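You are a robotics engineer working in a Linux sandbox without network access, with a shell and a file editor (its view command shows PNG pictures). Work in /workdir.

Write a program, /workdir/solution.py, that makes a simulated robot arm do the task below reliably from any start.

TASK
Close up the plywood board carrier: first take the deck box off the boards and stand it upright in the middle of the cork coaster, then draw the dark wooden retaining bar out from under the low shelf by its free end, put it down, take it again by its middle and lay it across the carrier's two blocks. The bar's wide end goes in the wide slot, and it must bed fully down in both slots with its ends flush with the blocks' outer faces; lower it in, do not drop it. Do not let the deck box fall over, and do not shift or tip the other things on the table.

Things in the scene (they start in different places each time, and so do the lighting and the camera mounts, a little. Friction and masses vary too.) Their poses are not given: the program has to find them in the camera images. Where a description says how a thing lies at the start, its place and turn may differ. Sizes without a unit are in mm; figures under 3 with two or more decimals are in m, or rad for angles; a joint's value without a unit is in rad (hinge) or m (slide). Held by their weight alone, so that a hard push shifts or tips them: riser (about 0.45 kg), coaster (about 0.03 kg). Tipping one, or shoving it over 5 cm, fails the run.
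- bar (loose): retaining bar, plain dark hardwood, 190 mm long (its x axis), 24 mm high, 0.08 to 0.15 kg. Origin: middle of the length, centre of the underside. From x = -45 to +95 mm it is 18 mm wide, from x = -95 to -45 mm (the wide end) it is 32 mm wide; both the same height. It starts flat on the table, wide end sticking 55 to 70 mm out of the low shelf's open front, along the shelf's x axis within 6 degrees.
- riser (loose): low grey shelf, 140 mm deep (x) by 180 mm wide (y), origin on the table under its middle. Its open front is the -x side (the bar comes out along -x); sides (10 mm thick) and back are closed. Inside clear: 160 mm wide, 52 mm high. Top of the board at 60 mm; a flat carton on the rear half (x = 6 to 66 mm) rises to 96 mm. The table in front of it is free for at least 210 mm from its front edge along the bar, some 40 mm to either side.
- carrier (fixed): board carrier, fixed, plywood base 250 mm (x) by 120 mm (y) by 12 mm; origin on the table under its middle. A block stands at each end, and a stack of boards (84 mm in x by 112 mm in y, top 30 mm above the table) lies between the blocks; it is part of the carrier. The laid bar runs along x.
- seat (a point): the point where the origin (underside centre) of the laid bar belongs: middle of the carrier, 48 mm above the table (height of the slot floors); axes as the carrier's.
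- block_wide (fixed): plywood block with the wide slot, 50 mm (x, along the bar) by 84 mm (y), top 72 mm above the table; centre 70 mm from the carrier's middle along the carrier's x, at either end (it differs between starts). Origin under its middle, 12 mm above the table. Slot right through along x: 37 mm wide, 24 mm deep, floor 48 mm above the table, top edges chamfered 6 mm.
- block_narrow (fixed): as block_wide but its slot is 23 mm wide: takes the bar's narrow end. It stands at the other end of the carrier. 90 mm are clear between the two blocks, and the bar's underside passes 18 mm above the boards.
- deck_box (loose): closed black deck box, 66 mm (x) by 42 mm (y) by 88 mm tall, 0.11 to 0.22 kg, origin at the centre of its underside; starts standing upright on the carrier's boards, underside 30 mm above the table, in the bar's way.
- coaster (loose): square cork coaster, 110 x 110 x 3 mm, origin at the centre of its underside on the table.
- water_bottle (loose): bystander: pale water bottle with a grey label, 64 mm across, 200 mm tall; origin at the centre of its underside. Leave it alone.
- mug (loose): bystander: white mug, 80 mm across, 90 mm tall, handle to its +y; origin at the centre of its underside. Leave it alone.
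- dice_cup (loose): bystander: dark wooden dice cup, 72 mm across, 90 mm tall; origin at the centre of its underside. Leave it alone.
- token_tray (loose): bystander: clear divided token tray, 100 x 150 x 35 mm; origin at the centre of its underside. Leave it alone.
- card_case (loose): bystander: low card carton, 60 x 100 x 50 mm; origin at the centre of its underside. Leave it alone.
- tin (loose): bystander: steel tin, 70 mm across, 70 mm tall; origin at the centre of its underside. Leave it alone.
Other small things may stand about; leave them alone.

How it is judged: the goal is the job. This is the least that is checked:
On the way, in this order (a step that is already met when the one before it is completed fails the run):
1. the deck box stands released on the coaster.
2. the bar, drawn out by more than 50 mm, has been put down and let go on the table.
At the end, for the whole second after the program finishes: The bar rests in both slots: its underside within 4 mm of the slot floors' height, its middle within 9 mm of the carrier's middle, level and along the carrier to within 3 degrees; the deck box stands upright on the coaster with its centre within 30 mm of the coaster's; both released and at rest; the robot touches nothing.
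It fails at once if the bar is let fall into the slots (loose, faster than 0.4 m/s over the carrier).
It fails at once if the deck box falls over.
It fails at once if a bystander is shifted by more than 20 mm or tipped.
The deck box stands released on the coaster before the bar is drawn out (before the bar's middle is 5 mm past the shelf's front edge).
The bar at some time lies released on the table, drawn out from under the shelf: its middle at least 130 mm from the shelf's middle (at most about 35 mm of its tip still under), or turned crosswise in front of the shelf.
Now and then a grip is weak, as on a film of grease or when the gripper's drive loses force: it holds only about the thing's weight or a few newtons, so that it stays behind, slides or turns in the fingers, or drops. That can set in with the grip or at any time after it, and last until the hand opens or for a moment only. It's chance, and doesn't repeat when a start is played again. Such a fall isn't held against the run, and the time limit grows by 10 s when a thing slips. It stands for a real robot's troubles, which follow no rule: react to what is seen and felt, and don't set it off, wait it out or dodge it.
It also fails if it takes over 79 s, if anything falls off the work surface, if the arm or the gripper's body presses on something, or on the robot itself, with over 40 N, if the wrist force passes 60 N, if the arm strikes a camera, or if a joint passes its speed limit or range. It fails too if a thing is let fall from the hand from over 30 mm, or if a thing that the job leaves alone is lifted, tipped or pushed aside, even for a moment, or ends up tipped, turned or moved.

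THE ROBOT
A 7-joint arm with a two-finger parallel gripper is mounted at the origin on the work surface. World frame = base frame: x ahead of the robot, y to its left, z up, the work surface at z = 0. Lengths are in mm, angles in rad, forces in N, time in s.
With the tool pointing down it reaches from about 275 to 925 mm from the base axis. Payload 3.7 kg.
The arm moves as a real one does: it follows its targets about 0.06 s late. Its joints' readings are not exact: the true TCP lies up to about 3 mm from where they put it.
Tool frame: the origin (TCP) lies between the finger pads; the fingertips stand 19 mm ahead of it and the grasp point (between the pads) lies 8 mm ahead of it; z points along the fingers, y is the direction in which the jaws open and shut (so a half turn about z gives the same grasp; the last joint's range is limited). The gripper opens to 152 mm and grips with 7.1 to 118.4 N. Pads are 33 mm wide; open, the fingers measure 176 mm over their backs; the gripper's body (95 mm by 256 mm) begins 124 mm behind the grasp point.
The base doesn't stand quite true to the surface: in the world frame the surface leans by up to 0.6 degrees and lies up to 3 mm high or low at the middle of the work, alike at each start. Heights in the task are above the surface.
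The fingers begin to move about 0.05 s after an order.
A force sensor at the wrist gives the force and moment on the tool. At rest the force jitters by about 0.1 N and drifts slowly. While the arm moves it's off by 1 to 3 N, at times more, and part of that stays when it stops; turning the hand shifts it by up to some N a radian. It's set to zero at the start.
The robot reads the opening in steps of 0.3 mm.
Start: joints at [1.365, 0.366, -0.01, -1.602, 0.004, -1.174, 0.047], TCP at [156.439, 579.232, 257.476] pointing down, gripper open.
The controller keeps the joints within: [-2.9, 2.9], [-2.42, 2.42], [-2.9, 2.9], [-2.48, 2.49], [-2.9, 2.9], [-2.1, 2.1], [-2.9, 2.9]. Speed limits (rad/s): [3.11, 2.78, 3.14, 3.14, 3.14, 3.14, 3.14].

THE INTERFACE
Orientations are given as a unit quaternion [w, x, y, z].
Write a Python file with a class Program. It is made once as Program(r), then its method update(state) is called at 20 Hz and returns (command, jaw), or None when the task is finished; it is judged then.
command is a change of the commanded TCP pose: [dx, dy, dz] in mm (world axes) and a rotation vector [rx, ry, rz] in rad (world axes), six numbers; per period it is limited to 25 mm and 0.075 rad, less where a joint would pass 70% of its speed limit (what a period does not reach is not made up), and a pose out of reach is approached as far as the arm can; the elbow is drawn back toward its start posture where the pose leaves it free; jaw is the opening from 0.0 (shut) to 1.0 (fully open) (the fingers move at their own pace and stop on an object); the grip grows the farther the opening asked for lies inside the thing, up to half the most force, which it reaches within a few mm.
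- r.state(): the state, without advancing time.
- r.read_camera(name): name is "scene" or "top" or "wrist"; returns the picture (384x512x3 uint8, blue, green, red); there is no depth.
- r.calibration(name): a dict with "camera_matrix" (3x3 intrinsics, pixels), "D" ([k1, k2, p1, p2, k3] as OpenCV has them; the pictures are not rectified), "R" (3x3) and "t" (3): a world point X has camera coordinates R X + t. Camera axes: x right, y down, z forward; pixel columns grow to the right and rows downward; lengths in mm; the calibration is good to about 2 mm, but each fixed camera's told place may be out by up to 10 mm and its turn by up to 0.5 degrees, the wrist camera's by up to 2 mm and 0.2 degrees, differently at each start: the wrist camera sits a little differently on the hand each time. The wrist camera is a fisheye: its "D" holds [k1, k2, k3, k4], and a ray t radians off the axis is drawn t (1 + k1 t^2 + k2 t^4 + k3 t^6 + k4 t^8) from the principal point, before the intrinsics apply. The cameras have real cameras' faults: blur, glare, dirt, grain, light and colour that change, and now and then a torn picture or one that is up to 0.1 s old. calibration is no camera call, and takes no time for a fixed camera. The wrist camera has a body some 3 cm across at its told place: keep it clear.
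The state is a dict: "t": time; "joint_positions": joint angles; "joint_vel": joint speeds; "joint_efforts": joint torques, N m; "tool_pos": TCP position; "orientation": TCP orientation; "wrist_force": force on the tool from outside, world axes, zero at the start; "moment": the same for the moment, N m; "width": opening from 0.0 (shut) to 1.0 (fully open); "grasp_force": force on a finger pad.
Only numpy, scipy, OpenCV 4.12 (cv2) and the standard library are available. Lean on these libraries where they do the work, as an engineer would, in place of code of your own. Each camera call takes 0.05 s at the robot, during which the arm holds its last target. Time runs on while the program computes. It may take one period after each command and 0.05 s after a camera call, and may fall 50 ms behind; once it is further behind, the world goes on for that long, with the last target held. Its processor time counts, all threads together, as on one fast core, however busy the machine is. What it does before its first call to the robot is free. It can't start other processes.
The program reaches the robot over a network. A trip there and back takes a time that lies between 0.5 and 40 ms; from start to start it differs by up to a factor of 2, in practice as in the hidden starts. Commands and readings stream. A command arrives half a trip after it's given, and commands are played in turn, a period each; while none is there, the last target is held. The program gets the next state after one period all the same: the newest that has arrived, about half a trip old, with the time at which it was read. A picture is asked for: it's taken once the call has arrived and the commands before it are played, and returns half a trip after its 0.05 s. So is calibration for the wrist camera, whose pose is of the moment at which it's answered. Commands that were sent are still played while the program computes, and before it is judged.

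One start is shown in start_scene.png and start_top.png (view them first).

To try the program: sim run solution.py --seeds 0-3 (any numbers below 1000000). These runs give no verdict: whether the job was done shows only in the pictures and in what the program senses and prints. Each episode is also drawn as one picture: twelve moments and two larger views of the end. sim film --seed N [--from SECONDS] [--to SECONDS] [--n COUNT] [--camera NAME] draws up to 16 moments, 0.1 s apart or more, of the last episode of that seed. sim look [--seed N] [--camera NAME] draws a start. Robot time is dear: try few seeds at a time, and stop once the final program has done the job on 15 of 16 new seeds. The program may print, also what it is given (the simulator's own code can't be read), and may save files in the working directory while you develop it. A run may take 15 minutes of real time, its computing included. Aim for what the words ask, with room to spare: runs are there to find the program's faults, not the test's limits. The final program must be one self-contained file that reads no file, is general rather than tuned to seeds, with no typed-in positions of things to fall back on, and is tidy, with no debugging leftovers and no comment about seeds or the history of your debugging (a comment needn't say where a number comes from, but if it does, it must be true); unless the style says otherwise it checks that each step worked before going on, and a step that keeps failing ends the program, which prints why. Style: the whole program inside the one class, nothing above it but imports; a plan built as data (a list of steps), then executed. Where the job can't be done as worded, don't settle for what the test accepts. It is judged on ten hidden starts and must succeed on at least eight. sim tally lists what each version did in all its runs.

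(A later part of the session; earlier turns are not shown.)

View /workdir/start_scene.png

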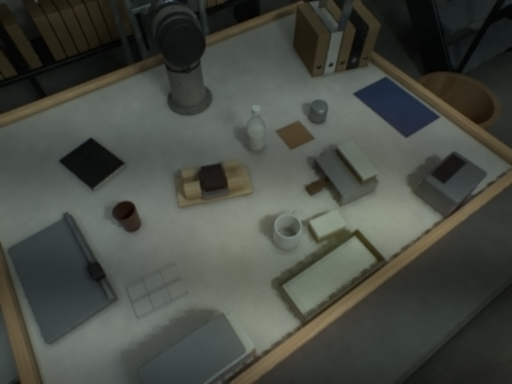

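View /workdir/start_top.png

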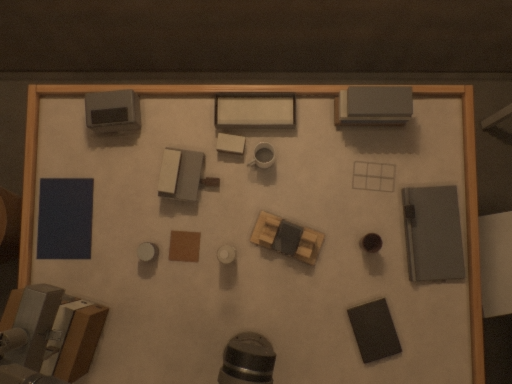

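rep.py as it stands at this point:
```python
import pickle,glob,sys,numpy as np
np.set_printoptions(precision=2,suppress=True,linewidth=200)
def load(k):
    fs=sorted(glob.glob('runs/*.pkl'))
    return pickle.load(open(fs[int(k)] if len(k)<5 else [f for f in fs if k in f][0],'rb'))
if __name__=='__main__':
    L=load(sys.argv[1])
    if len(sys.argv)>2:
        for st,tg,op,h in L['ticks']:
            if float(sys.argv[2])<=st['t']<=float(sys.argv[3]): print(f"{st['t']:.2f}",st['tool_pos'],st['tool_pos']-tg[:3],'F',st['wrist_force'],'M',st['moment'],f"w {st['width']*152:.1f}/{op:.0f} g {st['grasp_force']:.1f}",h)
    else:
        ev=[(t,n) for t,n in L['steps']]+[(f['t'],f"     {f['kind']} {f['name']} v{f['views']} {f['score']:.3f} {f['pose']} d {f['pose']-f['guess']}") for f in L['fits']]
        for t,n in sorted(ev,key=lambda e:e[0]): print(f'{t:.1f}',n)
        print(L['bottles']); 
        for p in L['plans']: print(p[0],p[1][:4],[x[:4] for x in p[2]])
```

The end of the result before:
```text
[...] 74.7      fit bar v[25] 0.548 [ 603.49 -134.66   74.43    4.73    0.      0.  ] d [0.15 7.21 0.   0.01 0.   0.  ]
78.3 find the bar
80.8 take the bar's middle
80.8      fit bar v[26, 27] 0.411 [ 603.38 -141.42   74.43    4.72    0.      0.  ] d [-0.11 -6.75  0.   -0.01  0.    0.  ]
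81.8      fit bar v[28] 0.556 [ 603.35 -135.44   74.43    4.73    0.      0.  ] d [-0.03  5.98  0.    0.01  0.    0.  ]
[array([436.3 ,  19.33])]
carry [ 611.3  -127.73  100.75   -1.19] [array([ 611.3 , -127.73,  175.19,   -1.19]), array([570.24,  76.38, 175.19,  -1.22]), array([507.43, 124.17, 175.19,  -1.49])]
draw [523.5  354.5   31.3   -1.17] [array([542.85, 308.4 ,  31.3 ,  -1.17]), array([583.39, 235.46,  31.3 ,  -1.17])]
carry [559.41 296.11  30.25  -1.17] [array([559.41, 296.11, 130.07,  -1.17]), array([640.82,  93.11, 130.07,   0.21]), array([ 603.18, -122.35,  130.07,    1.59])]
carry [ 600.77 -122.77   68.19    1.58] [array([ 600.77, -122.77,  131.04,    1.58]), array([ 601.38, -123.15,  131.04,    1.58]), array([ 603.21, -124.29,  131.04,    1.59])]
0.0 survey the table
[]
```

View /workdir/pics/film_22_2.png

```bash
cd /workdir; python3 show.py 19.661,19.678 bar,carrier 31 60; python3 rep.py 19.661 26 29 | cut -c1-150| awk 'NR%2'; echo; python3 rep.py 19.661 40.3 47| cut -c1-150| awk 'NR%2'; echo; python3 rep.py 19.678 40.8 44| cut -c1-150| awk 'NR%2';echo; python3 rep.py 19.678 53.4 55.2| cut -c1-150
```

View /workdir/m.png

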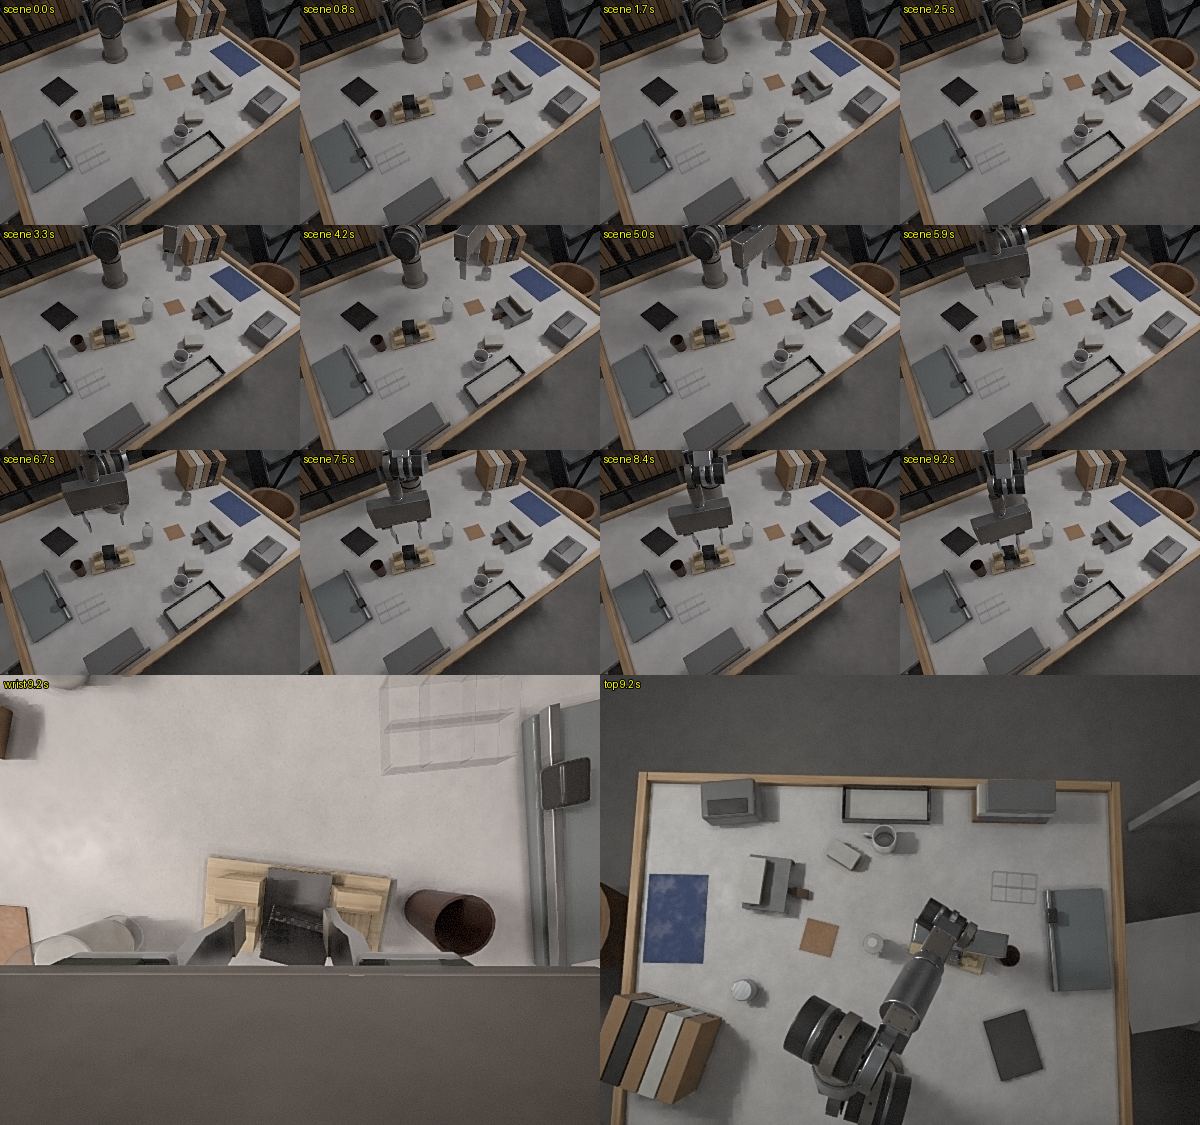

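```text
26.04 [587.87 319.73  23.05] [-1.9  -0.8  -2.21] F [ 0.81  0.53 -0.29] M [-0.01  0.02  0.01] w 31.9/24 g 8.1 bar
26.14 [588.88 320.3   23.59] [-0.9  -0.24 -4.79] F [ 1.33  1.39 -0.84] M [ 0.05 -0.09 -0.01] w 31.9/24 g 8.0 bar
26.24 [588.75 320.27  25.71] [-1.03 -0.27 -6.54] F [ 0.57  0.86 -1.29] M [-0.01 -0.03 -0.01] w 31.9/24 g 8.0 bar
26.34 [589.28 320.55  30.8 ] [-0.5   0.01 -2.83] F [-0.29  0.89 -1.14] M [-0.01  0.02 -0.01] w 31.9/24 g 8.0 bar
26.44 [590.28 321.05  34.62] [0.27 1.86 0.99] F [0.49 0.65 0.14] M [ 0.02 -0.03  0.01] w 31.9/24 g 8.0 bar
26.54 [590.39 321.1   35.16] [-0.81  8.69  1.53] F [ 0.61  0.81 -0.59] M [ 0.03 -0.06 -0.04] w 31.9/24 g 8.0 bar
26.64 [590.81 320.56  35.53] [-2.3  18.98  1.9 ] F [-0.17  2.45 -1.01] M [0.23 0.11 0.01] w 31.9/24 g 8.0 bar
26.74 [592.43 312.47  36.42] [-2.58 21.73  2.79] F [ 1.12  2.43 -0.74] M [ 0.21  0.03 -0.01] w 31.9/24 g 8.0 bar
26.84 [594.69 298.52  36.14] [-2.23 18.61  2.52] F [0.89 0.95 0.43] M [ 0.09 -0.01 -0.02] w 31.9/24 g 8.0 bar
26.94 [596.89 284.94  35.61] [-4.54 13.95  1.99] F [0.42 0.82 0.43] M [ 0.08 -0.01 -0.02] w 31.9/24 g 8.0 bar
27.04 [600.37 272.48  35.45] [-9.27  7.72  1.82] F [-0.82  0.84 -0.82] M [ 0.03  0.14 -0.01] w 31.9/24 g 8.0 bar
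27.14 [605.87 261.86  35.21] [-13.07   2.51   1.58] F [-2.39  0.82 -0.44] M [-0.11  0.2  -0.01] w 31.9/24 g 8.0 bar
27.24 [615.12 256.02  37.27] [-13.12   2.09   3.64] F [-0.24  1.1  -0.35] M [-0.    0.04  0.01] w 31.9/24 g 8.0 bar
27.34 [625.53 251.44  39.53] [-12.02   2.93   5.9 ] F [ 1.44  1.32 -0.89] M [ 0.05  0.   -0.  ] w 31.9/24 g 8.0 bar
27.44 [634.86 246.05  39.8 ] [-11.99   2.95   6.17] F [ 0.01  1.15 -0.64] M [ 0.08  0.08 -0.01] w 31.9/24 g 8.0 bar
27.54 [644.04 240.65  39.73] [-12.11   2.97   6.1 ] F [0.31 1.66 0.93] M [ 0.09  0.04 -0.01] w 31.9/24 g 8.0 bar
27.64 [653.25 235.21  39.68] [-12.2    2.94   6.06] F [-1.1  -0.08 -0.12] M [ 0.07  0.05 -0.01] w 31.9/24 g 8.0 bar
27.74 [662.44 229.8   39.66] [-12.31   2.95   6.03] F [-0.04  0.78  1.11] M [0.06 0.04 0.  ] w 31.9/24 g 8.0 bar
27.84 [671.66 224.37  39.63] [-12.4    2.94   6.01] F [0.2  0.22 0.45] M [ 0.06  0.04 -0.02] w 31.9/24 g 8.0 bar
27.94 [680.88 218.93  39.62] [-9.2   1.01  6.  ] F [0.74 1.07 0.1 ] M [ 0.04  0.03 -0.01] w 31.9/24 g 8.0 bar
28.04 [688.58 214.5   39.46] [-2.88 -2.61  5.84] F [0.79 0.79 0.3 ] M [ 0.02 -0.06 -0.  ] w 31.9/24 g 8.0 bar
28.14 [691.65 212.64  39.04] [ 0.19 -4.48  5.41] F [ 0.81 -0.23  0.97] M [-0.15 -0.02 -0.01] w 31.9/24 g 8.0 bar
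28.24 [692.28 212.86  37.85] [ 0.82 -4.26  5.72] F [-0.16  1.17  0.81] M [-0.02  0.07 -0.02] w 31.9/31 g 8.0 bar
28.34 [692.87 213.57  36.47] [ 0.   0.  -1.5] F [-3.27 -3.55 29.74] M [-1.14  0.99  0.05] w 31.6/31 g 35.8 bar
28.44 [693.54 213.38  36.33] [ 0.67 -0.19 -1.64] F [ 1.12  1.24 -2.36] M [ 0.04 -0.07 -0.01] w 31.9/36 g 13.6 None
28.54 [693.38 211.84  37.16] [ 0.51 -1.72 -0.81] F [0.39 1.05 0.09] M [ 0.03 -0.   -0.01] w 34.5/49 g 0.0 None
28.64 [693.51 211.18  37.69] [ 0.64 -2.38 -0.28] F [0.29 0.25 0.36] M [-0.04 -0.01 -0.01] w 43.3/56 g 0.0 None
28.74 [693.5  211.92  38.28] [ 0.63 -1.65  0.31] F [0.58 0.32 0.18] M [ 0.01  0.   -0.02] w 53.9/56 g 0.0 None
28.84 [693.45 212.94  38.81] [ 0.58 -0.62 -3.44] F [ 0.52  0.94 -0.12] M [ 0.02 -0.02 -0.03] w 55.7/56 g 0.0 None
28.94 [692.45 213.42  39.67] [ -0.42  -0.15 -12.58] F [0.43 0.99 0.09] M [ 0.02 -0.03 -0.01] w 56.0/56 g 0.0 None

40.30 [ 438.74 -258.83  133.88] [ 0.11 -0.36  3.5 ] F [ 0.15 -0.21 -0.8 ] M [0.02 0.   0.01] w 17.6/10 g 59.2 bar
40.40 [ 437.87 -257.88  132.97] [-0.76  0.59  2.59] F [ 0.26  0.31 -1.12] M [ 0.01  0.01 -0.  ] w 17.6/10 g 59.2 bar
40.50 [ 436.64 -256.96  131.3 ] [-1.99  1.51  0.92] F [ 0.4  -0.77 -1.45] M [-0.    0.    0.01] w 17.6/10 g 59.2 bar
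40.60 [ 435.42 -256.2   129.89] [-3.21  2.27 -0.49] F [-0.02  0.14 -1.75] M [0.   0.02 0.  ] w 17.6/10 g 59.2 bar
40.79 [ 437.18 -257.29  130.32] [-1.07  2.78  3.19] F [-0.01 -0.31 -0.99] M [-0.02 -0.02  0.02] w 17.6/17 g 59.2 bar
40.89 [ 438.34 -258.63  129.01] [0.27 2.22 5.38] F [ 0.28  0.09 -0.94] M [-0.01 -0.05 -0.01] w 17.9/17 g 24.8 bar
40.99 [ 438.32 -260.36  125.4 ] [0.34 0.88 5.27] F [-0.21 -0.29 -1.16] M [-0.04  0.02  0.  ] w 17.9/17 g 23.6 bar
41.09 [ 438.88 -261.4   121.92] [0.95 0.03 5.29] F [-0.49  0.34 -1.59] M [-0.02  0.03 -0.  ] w 17.9/17 g 23.6 bar
41.19 [ 439.92 -262.06  118.87] [ 2.01 -0.55  5.74] F [-0.07 -0.1  -1.24] M [-0.01  0.02  0.01] w 17.9/17 g 23.6 bar
41.29 [ 441.15 -262.69  116.06] [ 3.25 -1.13  6.42] F [ 0.52 -0.15 -0.79] M [-0.    0.02  0.01] w 17.9/17 g 23.6 bar
41.39 [ 442.08 -263.18  113.04] [ 4.18 -1.6   6.91] F [ 0.83 -0.63 -0.72] M [-0.06 -0.04  0.01] w 17.9/17 g 23.6 bar
41.49 [ 440.66 -262.46  108.91] [ 2.76 -0.87  6.27] F [ 0.25 -0.2  -1.42] M [ 0.01  0.03 -0.  ] w 17.9/17 g 23.6 bar
41.59 [ 439.44 -261.84  104.81] [ 1.55 -0.24  5.68] F [-0.37  0.21 -1.24] M [-0.    0.02  0.01] w 17.9/17 g 23.6 bar
41.69 [ 438.86 -261.58  101.  ] [0.96 0.02 5.37] F [-0.33  0.31 -1.2 ] M [ 0.    0.02 -0.01] w 17.9/17 g 23.6 bar
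41.79 [ 438.52 -261.41   97.34] [0.63 0.19 5.2 ] F [-0.25  0.39 -1.27] M [-0.02  0.02  0.  ] w 17.9/17 g 23.6 bar
41.89 [ 438.34 -261.31   93.76] [0.45 0.29 5.13] F [ 0.06  0.01 -0.65] M [-0. -0.  0.] w 17.9/17 g 23.6 bar
41.99 [ 438.24 -261.29   90.21] [0.35 0.32 5.08] F [-0.16  0.25 -0.43] M [-0.    0.02 -0.01] w 17.9/17 g 23.6 bar
42.09 [ 438.18 -261.25   86.7 ] [0.29 0.35 5.07] F [ 0.15 -0.64 -1.69] M [-0.    0.01 -0.  ] w 17.9/17 g 23.6 bar
42.19 [ 438.15 -261.23   83.18] [0.26 0.37 5.01] F [ 0.06 -0.72 -0.77] M [-0.01  0.01  0.01] w 17.9/17 g 23.6 bar
42.29 [ 437.97 -261.3    80.26] [ 0.   0.  -1.5] F [-3.15  4.3  51.82] M [ 1.28  0.92 -0.01] w 17.9/17 g 24.0 bar
42.39 [ 437.94 -261.47   79.47] [-0.03 -0.18 -2.29] F [ 3.27 -1.79 29.79] M [-0.44 -0.86 -0.02] w 17.9/17 g 24.4 bar
42.49 [ 437.49 -261.24   79.49] [-0.48  0.05 -2.27] F [ 4.02 -3.65 17.09] M [-1.01 -1.06 -0.02] w 17.9/17 g 24.3 bar
42.59 [ 436.96 -260.98   79.52] [-0.84  0.27 -2.93] F [ 2.39 -3.03 11.  ] M [-0.78 -0.62 -0.02] w 17.9/17 g 24.3 bar
42.69 [ 436.51 -260.61   79.53] [-0.92  0.54 -4.31] F [ 1.55 -1.85  5.82] M [-0.48 -0.27 -0.02] w 17.9/17 g 24.3 bar
42.79 [ 435.87 -259.98   79.63] [-1.39  1.12 -4.91] F [ 5.54 -2.15  0.44] M [-0.52 -1.3   0.01] w 17.9/17 g 24.4 bar
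42.89 [ 435.86 -259.31   80.05] [-1.39  1.79 -4.49] F [ 6.02 -1.43 -1.88] M [-0.44 -1.62 -0.06] w 17.9/17 g 24.4 bar
42.99 [ 435.9  -259.13   80.36] [-1.36  1.97 -4.18] F [ 5.72 -1.32 -2.65] M [-0.34 -1.6  -0.07] w 17.9/17 g 24.4 bar
43.09 [ 435.86 -259.07   80.63] [-1.39  2.03 -5.53] F [ 5.69 -0.68 -2.6 ] M [-0.25 -1.57 -0.06] w 17.9/17 g 24.4 bar
43.19 [ 435.85 -258.99   81.07] [ -1.4    2.11 -13.21] F [ 6.81 -1.24 -3.68] M [-0.32 -2.02 -0.06] w 17.9/17 g 24.5 bar
43.29 [ 435.89 -258.57   84.77] [ -1.36   2.53 -22.52] F [ 8.93 -1.46 -5.88] M [-0.2  -2.65 -0.1 ] w 17.9/17 g 24.5 bar
43.39 [ 435.92 -258.25   96.03] [ -1.33   2.84 -24.26] F [ 7.67 -0.9  -3.9 ] M [-0.08 -2.32 -0.1 ] w 17.9/17 g 24.4 bar
43.49 [ 432.57 -257.67  109.61] [ -4.69   3.43 -18.98] F [-1.39 -0.45 -1.25] M [-0.    0.13  0.01] w 17.9/17 g 24.3 bar
43.59 [ 433.55 -259.02  122.2 ] [-3.7   2.08 -8.18] F [ 0.58 -0.7  -0.22] M [-0.01  0.02 -0.  ] w 17.9/17 g 24.3 bar
43.69 [ 435.99 -260.01  128.88] [ 0.1   0.31 -1.51] F [ 0.69 -0.06  0.22] M [-0.04 -0.04 -0.01] w 17.9/17 g 24.3 bar
43.79 [ 436.29 -259.97  129.59] [ 7.24 -3.52 -0.79] F [ 0.17  0.1  -2.41] M [0.01 0.05 0.01] w 17.9/17 g 24.3 bar
43.89 [ 434.32 -258.7   131.38] [15.02 -7.89  0.99] F [ 3.32 -2.43 -1.49] M [-0.19 -0.33 -0.  ] w 17.9/17 g 24.3 bar
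43.99 [ 423.33 -252.55  131.69] [ 8.34 -4.75  1.31] F [-0.58 -0.1  -1.69] M [0.04 0.1  0.01] w 17.9/17 g 24.2 bar
44.09 [ 415.61 -248.    132.61] [-3.63  1.26  2.23] F [-1.4   1.46 -1.87] M [0.08 0.24 0.01] w 17.9/17 g 24.2 bar
44.19 [ 415.58 -247.08  133.01] [-13.63   6.85   2.63] F [-1.24  0.77 -1.05] M [0.12 0.17 0.01] w 17.9/17 g 24.2 bar
44.29 [ 424.12 -251.41  134.05] [-12.63   6.15   3.67] F [-1.2   0.16 -1.16] M [ 0.03  0.06 -0.  ] w 17.9/17 g 24.3 bar
44.39 [ 435.57 -257.33  133.44] [-3.06  1.14  3.05] F [ 0.93 -0.45 -1.11] M [-0.11 -0.18  0.02] w 17.9/17 g 24.3 bar
44.49 [ 438.9  -259.06  131.21] [ 0.27 -0.59  0.83] F [ 1.13 -0.54 -1.48] M [-0.05 -0.11  0.  ] w 17.9/17 g 24.3 bar
44.59 [ 438.13 -258.65  130.61] [-0.5  -0.18  0.23] F [ 0.51 -0.21 -0.49] M [-0. -0.  0.] w 17.9/17 g 24.3 bar
44.69 [ 438.02 -258.28  130.57] [-0.44  1.57  1.69] F [ 0.25  0.02 -1.16] M [-0.01  0.01  0.01] w 17.9/17 g 24.3 bar
44.88 [ 438.58 -258.11  130.68] [0.31 3.39 5.3 ] F [ 0.08  0.   -0.32] M [-0.03 -0.   -0.  ] w 17.9/17 g 24.3 bar
44.98 [ 438.49 -257.83  128.17] [0.32 4.48 6.29] F [-0.49  0.81 -1.43] M [0.11 0.08 0.01] w 17.9/17 g 24.3 bar
45.08 [ 440.02 -259.99  124.58] [1.9  2.71 6.2 ] F [-0.03 -0.02 -1.82] M [-0.02 -0.    0.01] w 17.9/17 g 24.3 bar
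45.17 [ 441.53 -262.16  121.47] [3.43 0.74 6.59] F [ 0.13  0.18 -1.59] M [-0.02  0.01  0.  ] w 17.9/17 g 24.3 bar
45.27 [ 442.75 -263.77  118.52] [ 4.66 -0.78  7.14] F [ 0.51 -0.47 -0.72] M [-0.04 -0.06  0.  ] w 17.9/17 g 24.3 bar
45.38 [ 441.11 -263.63  114.36] [ 3.03 -0.58  6.47] F [ 0.17 -0.25 -0.72] M [ 0.02  0.01 -0.01] w 17.9/17 g 24.3 bar
45.48 [ 439.54 -263.46  110.19] [ 1.47 -0.4   5.8 ] F [-0.19  0.28 -1.11] M [-0.01  0.02  0.02] w 17.9/17 g 24.3 bar
45.58 [ 438.74 -263.56  106.34] [ 0.66 -0.49  5.46] F [ 0.28 -0.19 -1.17] M [-0.02  0.03 -0.  ] w 17.9/17 g 24.3 bar
45.67 [ 438.19 -263.75  102.65] [ 0.11 -0.67  5.26] F [-0.11 -0.57 -1.14] M [-0.02  0.01  0.  ] w 17.9/17 g 24.3 bar
45.77 [ 437.91 -263.86   99.07] [-0.16 -0.78  5.18] F [-0.06 -0.23 -1.21] M [-0.03  0.02  0.01] w 17.9/17 g 24.3 bar
45.88 [ 438.07 -263.4    95.5 ] [-0.01 -0.32  5.12] F [-0.04 -0.28 -0.96] M [ 0.    0.02 -0.  ] w 17.9/17 g 24.3 bar
45.98 [ 438.17 -263.02   91.95] [0.09 0.07 5.07] F [-0.17  0.08 -0.77] M [-0.    0.02 -0.  ] w 17.9/17 g 24.3 bar
46.08 [ 438.28 -262.78   88.42] [0.2  0.31 5.03] F [-0.16 -0.02 -0.41] M [-0.    0.02  0.01] w 17.9/17 g 24.3 bar
46.17 [ 438.31 -262.67   84.92] [0.24 0.41 5.03] F [-0.24 -0.33 -1.3 ] M [-0.01  0.01 -0.  ] w 17.9/17 g 24.3 bar
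46.27 [ 438.33 -262.65   81.42] [0.25 0.43 4.6 ] F [-0.29 -0.33 -1.09] M [0.   0.03 0.01] w 17.9/17 g 24.3 bar
46.38 [ 438.31 -262.79   78.98] [ 0.   0.  -1.5] F [-0.83  4.5  49.6 ] M [ 1.38  0.25 -0.  ] w 17.9/17 g 24.8 bar
46.48 [ 438.31 -262.91   78.56] [-0.   -0.12 -1.91] F [-1.58  3.19 40.81] M [ 0.97  0.44 -0.07] w 17.9/22 g 24.7 None
46.58 [ 438.03 -262.28   78.27] [-0.28  0.51 -2.2 ] F [-2.26  1.59 -1.1 ] M [ 0.15  0.27 -0.  ] w 20.5/36 g 0.0 None
46.67 [ 438.23 -262.27   78.41] [-0.08  0.52 -2.07] F [ 0.87 -0.07  1.05] M [-0.04 -0.09  0.01] w 29.5/50 g 0.0 None
46.77 [ 437.86 -262.15   78.41] [-0.46  0.64 -2.07] F [0.57 0.01 0.55] M [-0.04 -0.04  0.  ] w 43.0/50 g 0.0 None
46.88 [ 436.99 -261.7    78.46] [-1.32  1.09 -3.45] F [0.23 0.15 0.01] M [-0.01  0.01  0.01] w 49.2/50 g 0.0 None
46.98 [ 435.95 -261.15   78.51] [ -2.36   1.64 -10.53] F [ 1.07 -0.6  -0.54] M [-0.06 -0.08 -0.  ] w 50.0/50 g 0.0 None

40.88 [ 603.14 -122.17  130.93] [0.5  0.16 4.11] F [-0.22 -0.12 -0.67] M [-0.02  0.02  0.  ] w 17.6/17 g 59.2 bar
40.98 [ 603.98 -121.79  129.4 ] [1.6  0.53 6.08] F [ 0.13  0.11 -0.21] M [ 0.02 -0.    0.01] w 17.9/17 g 26.7 bar
41.08 [ 604.48 -122.26  126.14] [2.23 0.06 6.32] F [-0.58  0.13 -0.87] M [-0.01  0.03 -0.01] w 17.9/17 g 26.3 bar
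41.18 [ 604.96 -122.48  122.64] [ 2.78 -0.17  6.32] F [ 0.19 -0.05 -0.81] M [ 0.    0.02 -0.01] w 17.9/17 g 26.3 bar
41.28 [ 605.64 -122.45  119.4 ] [ 3.49 -0.14  6.58] F [ 0.07 -0.35 -0.38] M [ 0.    0.02 -0.  ] w 17.9/17 g 26.3 bar
41.38 [ 606.21 -122.5   116.2 ] [ 4.07 -0.19  6.88] F [ 0.45 -0.4  -0.38] M [-0.01 -0.05 -0.  ] w 17.9/17 g 26.3 bar
41.48 [ 604.65 -122.27  112.02] [2.52 0.04 6.2 ] F [-0.14 -0.39 -0.88] M [-0.    0.03 -0.  ] w 17.9/17 g 26.3 bar
41.58 [ 603.55 -122.09  107.94] [1.42 0.22 5.62] F [ 0.12  0.29 -0.58] M [-0.    0.02 -0.01] w 17.9/17 g 26.3 bar
41.68 [ 603.01 -122.    104.18] [0.89 0.31 5.36] F [-0.84 -0.22 -1.41] M [-0.01  0.   -0.01] w 17.9/17 g 26.3 bar
41.78 [ 602.74 -121.92  100.54] [0.61 0.39 5.22] F [ 0.28 -0.12 -1.15] M [ 0.01 -0.01  0.01] w 17.9/17 g 26.3 bar
41.88 [ 602.57 -121.91   96.93] [0.44 0.4  5.11] F [-0.19 -0.64 -0.7 ] M [-0.    0.01  0.01] w 17.9/17 g 26.3 bar
41.98 [ 602.49 -121.93   93.43] [0.36 0.37 5.11] F [ 0.15 -0.02 -0.85] M [-0.    0.02 -0.  ] w 17.9/17 g 26.3 bar
42.08 [ 602.41 -121.92   89.86] [0.29 0.39 4.96] F [-0.03 -0.06 -1.17] M [-0.02  0.01 -0.  ] w 17.9/17 g 26.3 bar
42.18 [ 602.37 -121.87   86.39] [0.25 0.44 3.98] F [ 0.12 -0.1  -1.46] M [-0.01  0.02  0.01] w 17.9/17 g 26.3 bar
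42.28 [ 602.25 -121.89   83.46] [0.12 0.41 2.75] F [-0.57  0.14 -1.23] M [-0.    0.02 -0.01] w 17.9/17 g 26.3 bar
42.38 [ 602.16 -121.86   81.52] [0.04 0.44 1.99] F [-0.22  0.16 -1.11] M [-0.01  0.02  0.  ] w 17.9/17 g 26.3 bar
42.48 [ 601.93 -121.86   80.25] [-0.19  0.45  1.54] F [ 0.07 -0.01 -0.95] M [-0.01  0.    0.  ] w 17.9/17 g 26.3 bar
42.58 [ 601.69 -121.78   79.25] [-0.43  0.53  1.14] F [ 0.83  0.15 -0.65] M [-0.05 -0.21  0.08] w 17.9/17 g 26.4 bar
42.68 [ 601.52 -121.68   78.47] [-0.6   0.63  0.96] F [ 1.93  0.06 -0.25] M [-0.07 -0.57  0.21] w 17.9/17 g 26.5 bar
42.78 [ 601.35 -121.58   77.73] [-0.84  0.73  0.83] F [ 3.66 -0.12  0.04] M [-0.15 -1.03  0.36] w 17.9/17 g 26.6 bar
42.88 [ 601.12 -121.41   76.9 ] [-1.43  0.9   0.6 ] F [ 5.53 -0.01  0.42] M [-0.21 -1.56  0.55] w 17.9/17 g 27.0 bar
42.98 [ 600.9  -121.28   75.93] [-2.26  1.03  0.22] F [ 6.91 -0.39  0.74] M [-0.27 -2.    0.69] w 17.9/17 g 27.5 bar
43.08 [ 601.12 -121.2    75.2 ] [-2.51  1.11  0.1 ] F [5.19 0.02 0.29] M [-0.19 -1.52  0.54] w 17.9/17 g 26.7 bar
43.18 [ 601.25 -121.14   74.42] [-2.71  1.17 -0.08] F [4.63 0.05 1.64] M [-0.1  -1.28  0.48] w 17.9/17 g 26.7 bar
43.28 [ 601.61 -121.28   74.1 ] [ 0.22 -0.11 -1.58] F [-1.34  1.4  11.34] M [0.65 0.42 0.23] w 17.9/20 g 26.2 None
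43.38 [ 600.95 -120.9    74.06] [-0.43  0.27 -1.62] F [-3.1   0.38 -0.78] M [0.04 0.32 0.  ] w 18.7/29 g 0.0 None
43.48 [ 600.63 -120.73   74.19] [-0.76  0.44 -1.49] F [ 0.2  -0.02  0.52] M [-0.   -0.02  0.02] w 23.8/43 g 0.0 None
43.58 [ 600.2  -120.65   74.25] [-1.18  0.52 -1.43] F [ 0.3  -0.09  0.34] M [-0.   -0.01  0.01] w 36.3/50 g 0.0 None
43.68 [ 599.8  -120.53   74.31] [-1.58  0.64 -1.37] F [-0.12 -0.22 -0.2 ] M [-0.  0.  0.] w 47.7/50 g 0.0 None
43.78 [ 599.43 -120.43   74.38] [-1.95  0.74 -5.59] F [-0.1  -0.19 -0.13] M [-0.01  0.01  0.01] w 49.8/50 g 0.0 None
43.88 [ 600.31 -120.51   75.61] [ -1.07   0.66 -14.36] F [ 0.31  0.25 -2.04] M [-0.   -0.06 -0.  ] w 50.0/50 g 0.0 None
43.98 [ 599.68 -120.34   82.7 ] [ -1.71   0.83 -21.36] F [-0.25 -0.68 -1.78] M [-0.02  0.01 -0.01] w 50.0/50 g 0.0 None

53.42 [ 600.77 -122.77   66.69] [ 0.   0.  -1.5] F [0.03 0.01 0.09] M [ 0.01  0.01 -0.  ] w 44.1/44 g 0.0 None
53.48 [ 600.72 -122.77   66.33] [-0.05  0.01 -1.86] F [ 0.32 -0.14 -0.42] M [-0.02 -0.01  0.  ] w 44.1/41 g 0.0 None
53.52 [ 600.74 -122.65   66.32] [-0.03  0.12 -1.87] F [ 0.77 -0.32  0.6 ] M [-0.03 -0.06 -0.01] w 44.1/38 g 0.0 None
53.58 [ 600.76 -122.42   66.34] [-0.01  0.36 -1.85] F [ 0.58 -0.05  0.05] M [-0.01 -0.04 -0.01] w 42.5/35 g 0.0 None
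53.62 [ 600.71 -122.29   66.31] [-0.06  0.48 -1.88] F [-0.    0.04 -0.1 ] M [-0.01 -0.01  0.  ] w 39.9/31 g 0.0 None
53.67 [ 600.69 -122.23   66.33] [-0.08  0.54 -1.86] F [-0.06  0.07 -0.24] M [-0.01  0.02 -0.  ] w 37.1/28 g 0.0 None
53.73 [ 600.67 -122.27   66.37] [-0.1   0.5  -1.82] F [ 0.74 -0.26 -0.  ] M [-0.03 -0.06  0.  ] w 34.0/25 g 0.0 None
53.77 [ 600.04 -122.2    66.37] [-0.73  0.58 -1.82] F [ 0.44 -0.2   0.15] M [-0.01  0.01  0.01] w 30.8/22 g 0.0 None
53.83 [ 599.57 -122.16   66.36] [-1.2   0.62 -1.83] F [-0.03 -0.16  0.04] M [-0.02  0.03 -0.01] w 27.7/20 g 0.0 None
53.88 [ 599.3  -122.13   66.38] [-1.46  0.65 -1.81] F [-0.21 -0.16 -0.17] M [-0.01  0.02  0.  ] w 24.6/18 g 0.0 None
53.92 [ 599.11 -122.11   66.39] [-1.66  0.67 -1.8 ] F [ 0.16  0.15 -0.39] M [ 0.03 -0.22  0.01] w 22.0/16 g 0.6 None
53.98 [ 599.68 -122.04   66.5 ] [-1.08  0.73 -1.69] F [14.21 -1.91 -4.99] M [-0.48 -3.88  0.1 ] w 19.7/14 g 7.1 None
54.02 [ 600.59 -122.01   66.74] [-0.18  0.77 -1.45] F [13.43 -1.63 -3.83] M [-0.34 -3.67  0.52] w 17.9/12 g 32.1 None
54.08 [ 600.63 -121.98   66.77] [-0.14  0.8  -1.42] F [10.94 -3.11 -1.66] M [-0.77 -2.98  0.44] w 17.6/10 g 59.1 None
54.12 [ 600.56 -121.93   66.74] [-0.21  0.84 -1.45] F [10.55 -2.9  -0.9 ] M [-0.8  -2.84  0.43] w 17.6/10 g 59.1 None
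54.17 [ 600.61 -121.84   66.76] [-0.16  0.93 -1.43] F [10.2  -2.89 -0.75] M [-0.79 -2.78  0.39] w 17.6/10 g 59.1 None
54.23 [ 600.58 -121.7    66.74] [-0.19  1.07 -1.45] F [ 9.08 -0.8   0.26] M [-0.23 -2.53  0.26] w 17.9/10 g 14.1 None
54.27 [ 600.45 -121.52   66.72] [-0.32  1.26 -1.47] F [ 6.15 -0.16  0.7 ] M [-0.02 -1.63  0.06] w 18.1/10 g 2.9 None
54.33 [ 600.3  -121.53   66.68] [-0.47  1.25 -1.51] F [5.13 0.25 0.2 ] M [ 0.   -1.26  0.05] w 18.4/10 g 2.2 bar
54.38 [ 600.17 -121.62   66.7 ] [-0.6   1.16 -3.12] F [ 4.17  0.11 -0.03] M [ 0.03 -1.05  0.06] w 18.9/10 g 1.9 bar
54.42 [ 600.07 -121.84   66.72] [-0.7   0.94 -6.34] F [ 3.45  0.34 -0.37] M [ 0.05 -0.99  0.07] w 19.2/10 g 1.9 bar
54.48 [ 599.38 -121.93   66.78] [ -1.39   0.85 -11.16] F [ 4.39 -0.2  -0.06] M [-0.04 -1.12  0.03] w 20.5/10 g 1.9 bar
54.52 [ 597.95 -121.78   67.76] [ -2.82   0.99 -16.68] F [ 3.06 -0.38 -1.77] M [ 0.03 -0.97  0.04] w 23.6/10 g 1.8 bar
54.58 [ 597.41 -121.76   71.03] [ -3.35   1.01 -19.91] F [ 3.36 -0.34 -2.18] M [ 0.01 -0.97  0.04] w 24.6/10 g 1.8 bar
54.62 [ 597.79 -121.79   76.87] [ -2.98   0.98 -20.57] F [ 3.3   0.33 -1.39] M [-0.01 -1.    0.02] w 23.8/10 g 1.9 bar
54.67 [ 598.73 -121.93   84.46] [ -2.04   0.85 -19.48] F [ 4.05  0.76 -0.36] M [-0.01 -1.02  0.03] w 21.8/10 g 1.8 bar
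54.73 [ 599.66 -122.08   92.66] [ -1.11   0.69 -17.78] F [ 4.15  1.   -0.1 ] M [-0.02 -0.67 -0.01] w 16.6/10 g 0.8 bar
54.77 [ 599.38 -122.08  100.49] [-1.39  0.7  -9.95] F [1.12 1.9  0.31] M [-0.01  0.03 -0.01] w 12.2/10 g 0.0 None
54.83 [ 599.29 -122.19  107.76] [-1.48  0.59 -2.68] F [-0.67  0.    1.19] M [-0.    0.14  0.01] w 10.9/10 g 0.0 None
54.88 [ 600.53 -122.4   112.88] [-0.24  0.37  2.44] F [-0.78  0.36  3.55] M [-0.    0.01  0.01] w 10.4/10 g 0.0 None
54.92 [ 601.39 -122.54  114.31] [0.62 0.23 3.87] F [ 0.5  -0.13  1.85] M [-0.02 -0.04 -0.02] w 10.1/10 g 0.0 None
54.98 [ 601.35 -122.47  114.27] [0.58 0.3  3.83] F [ 0.15 -0.01  0.38] M [0.02 0.02 0.  ] w 10.1/15 g 0.0 None
55.02 [ 601.28 -122.42  114.23] [0.52 0.35 3.79] F [-0.73  0.12 -0.61] M [0.   0.08 0.  ] w 10.1/21 g 0.0 None
55.08 [ 601.31 -122.42  114.2 ] [0.55 0.35 3.76] F [-0.5   0.09 -0.58] M [0.01 0.08 0.  ] w 12.2/26 g 0.0 None
55.12 [ 601.36 -122.35  114.25] [0.59 0.42 3.81] F [-0.15  0.16 -0.15] M [-0.01  0.02  0.01] w 16.3/26 g 0.0 None
55.17 [ 601.38 -122.32  114.26] [0.56 0.42 3.07] F [ 0.17  0.06 -0.02] M [-0.01 -0.    0.01] w 21.5/26 g 0.0 None
```

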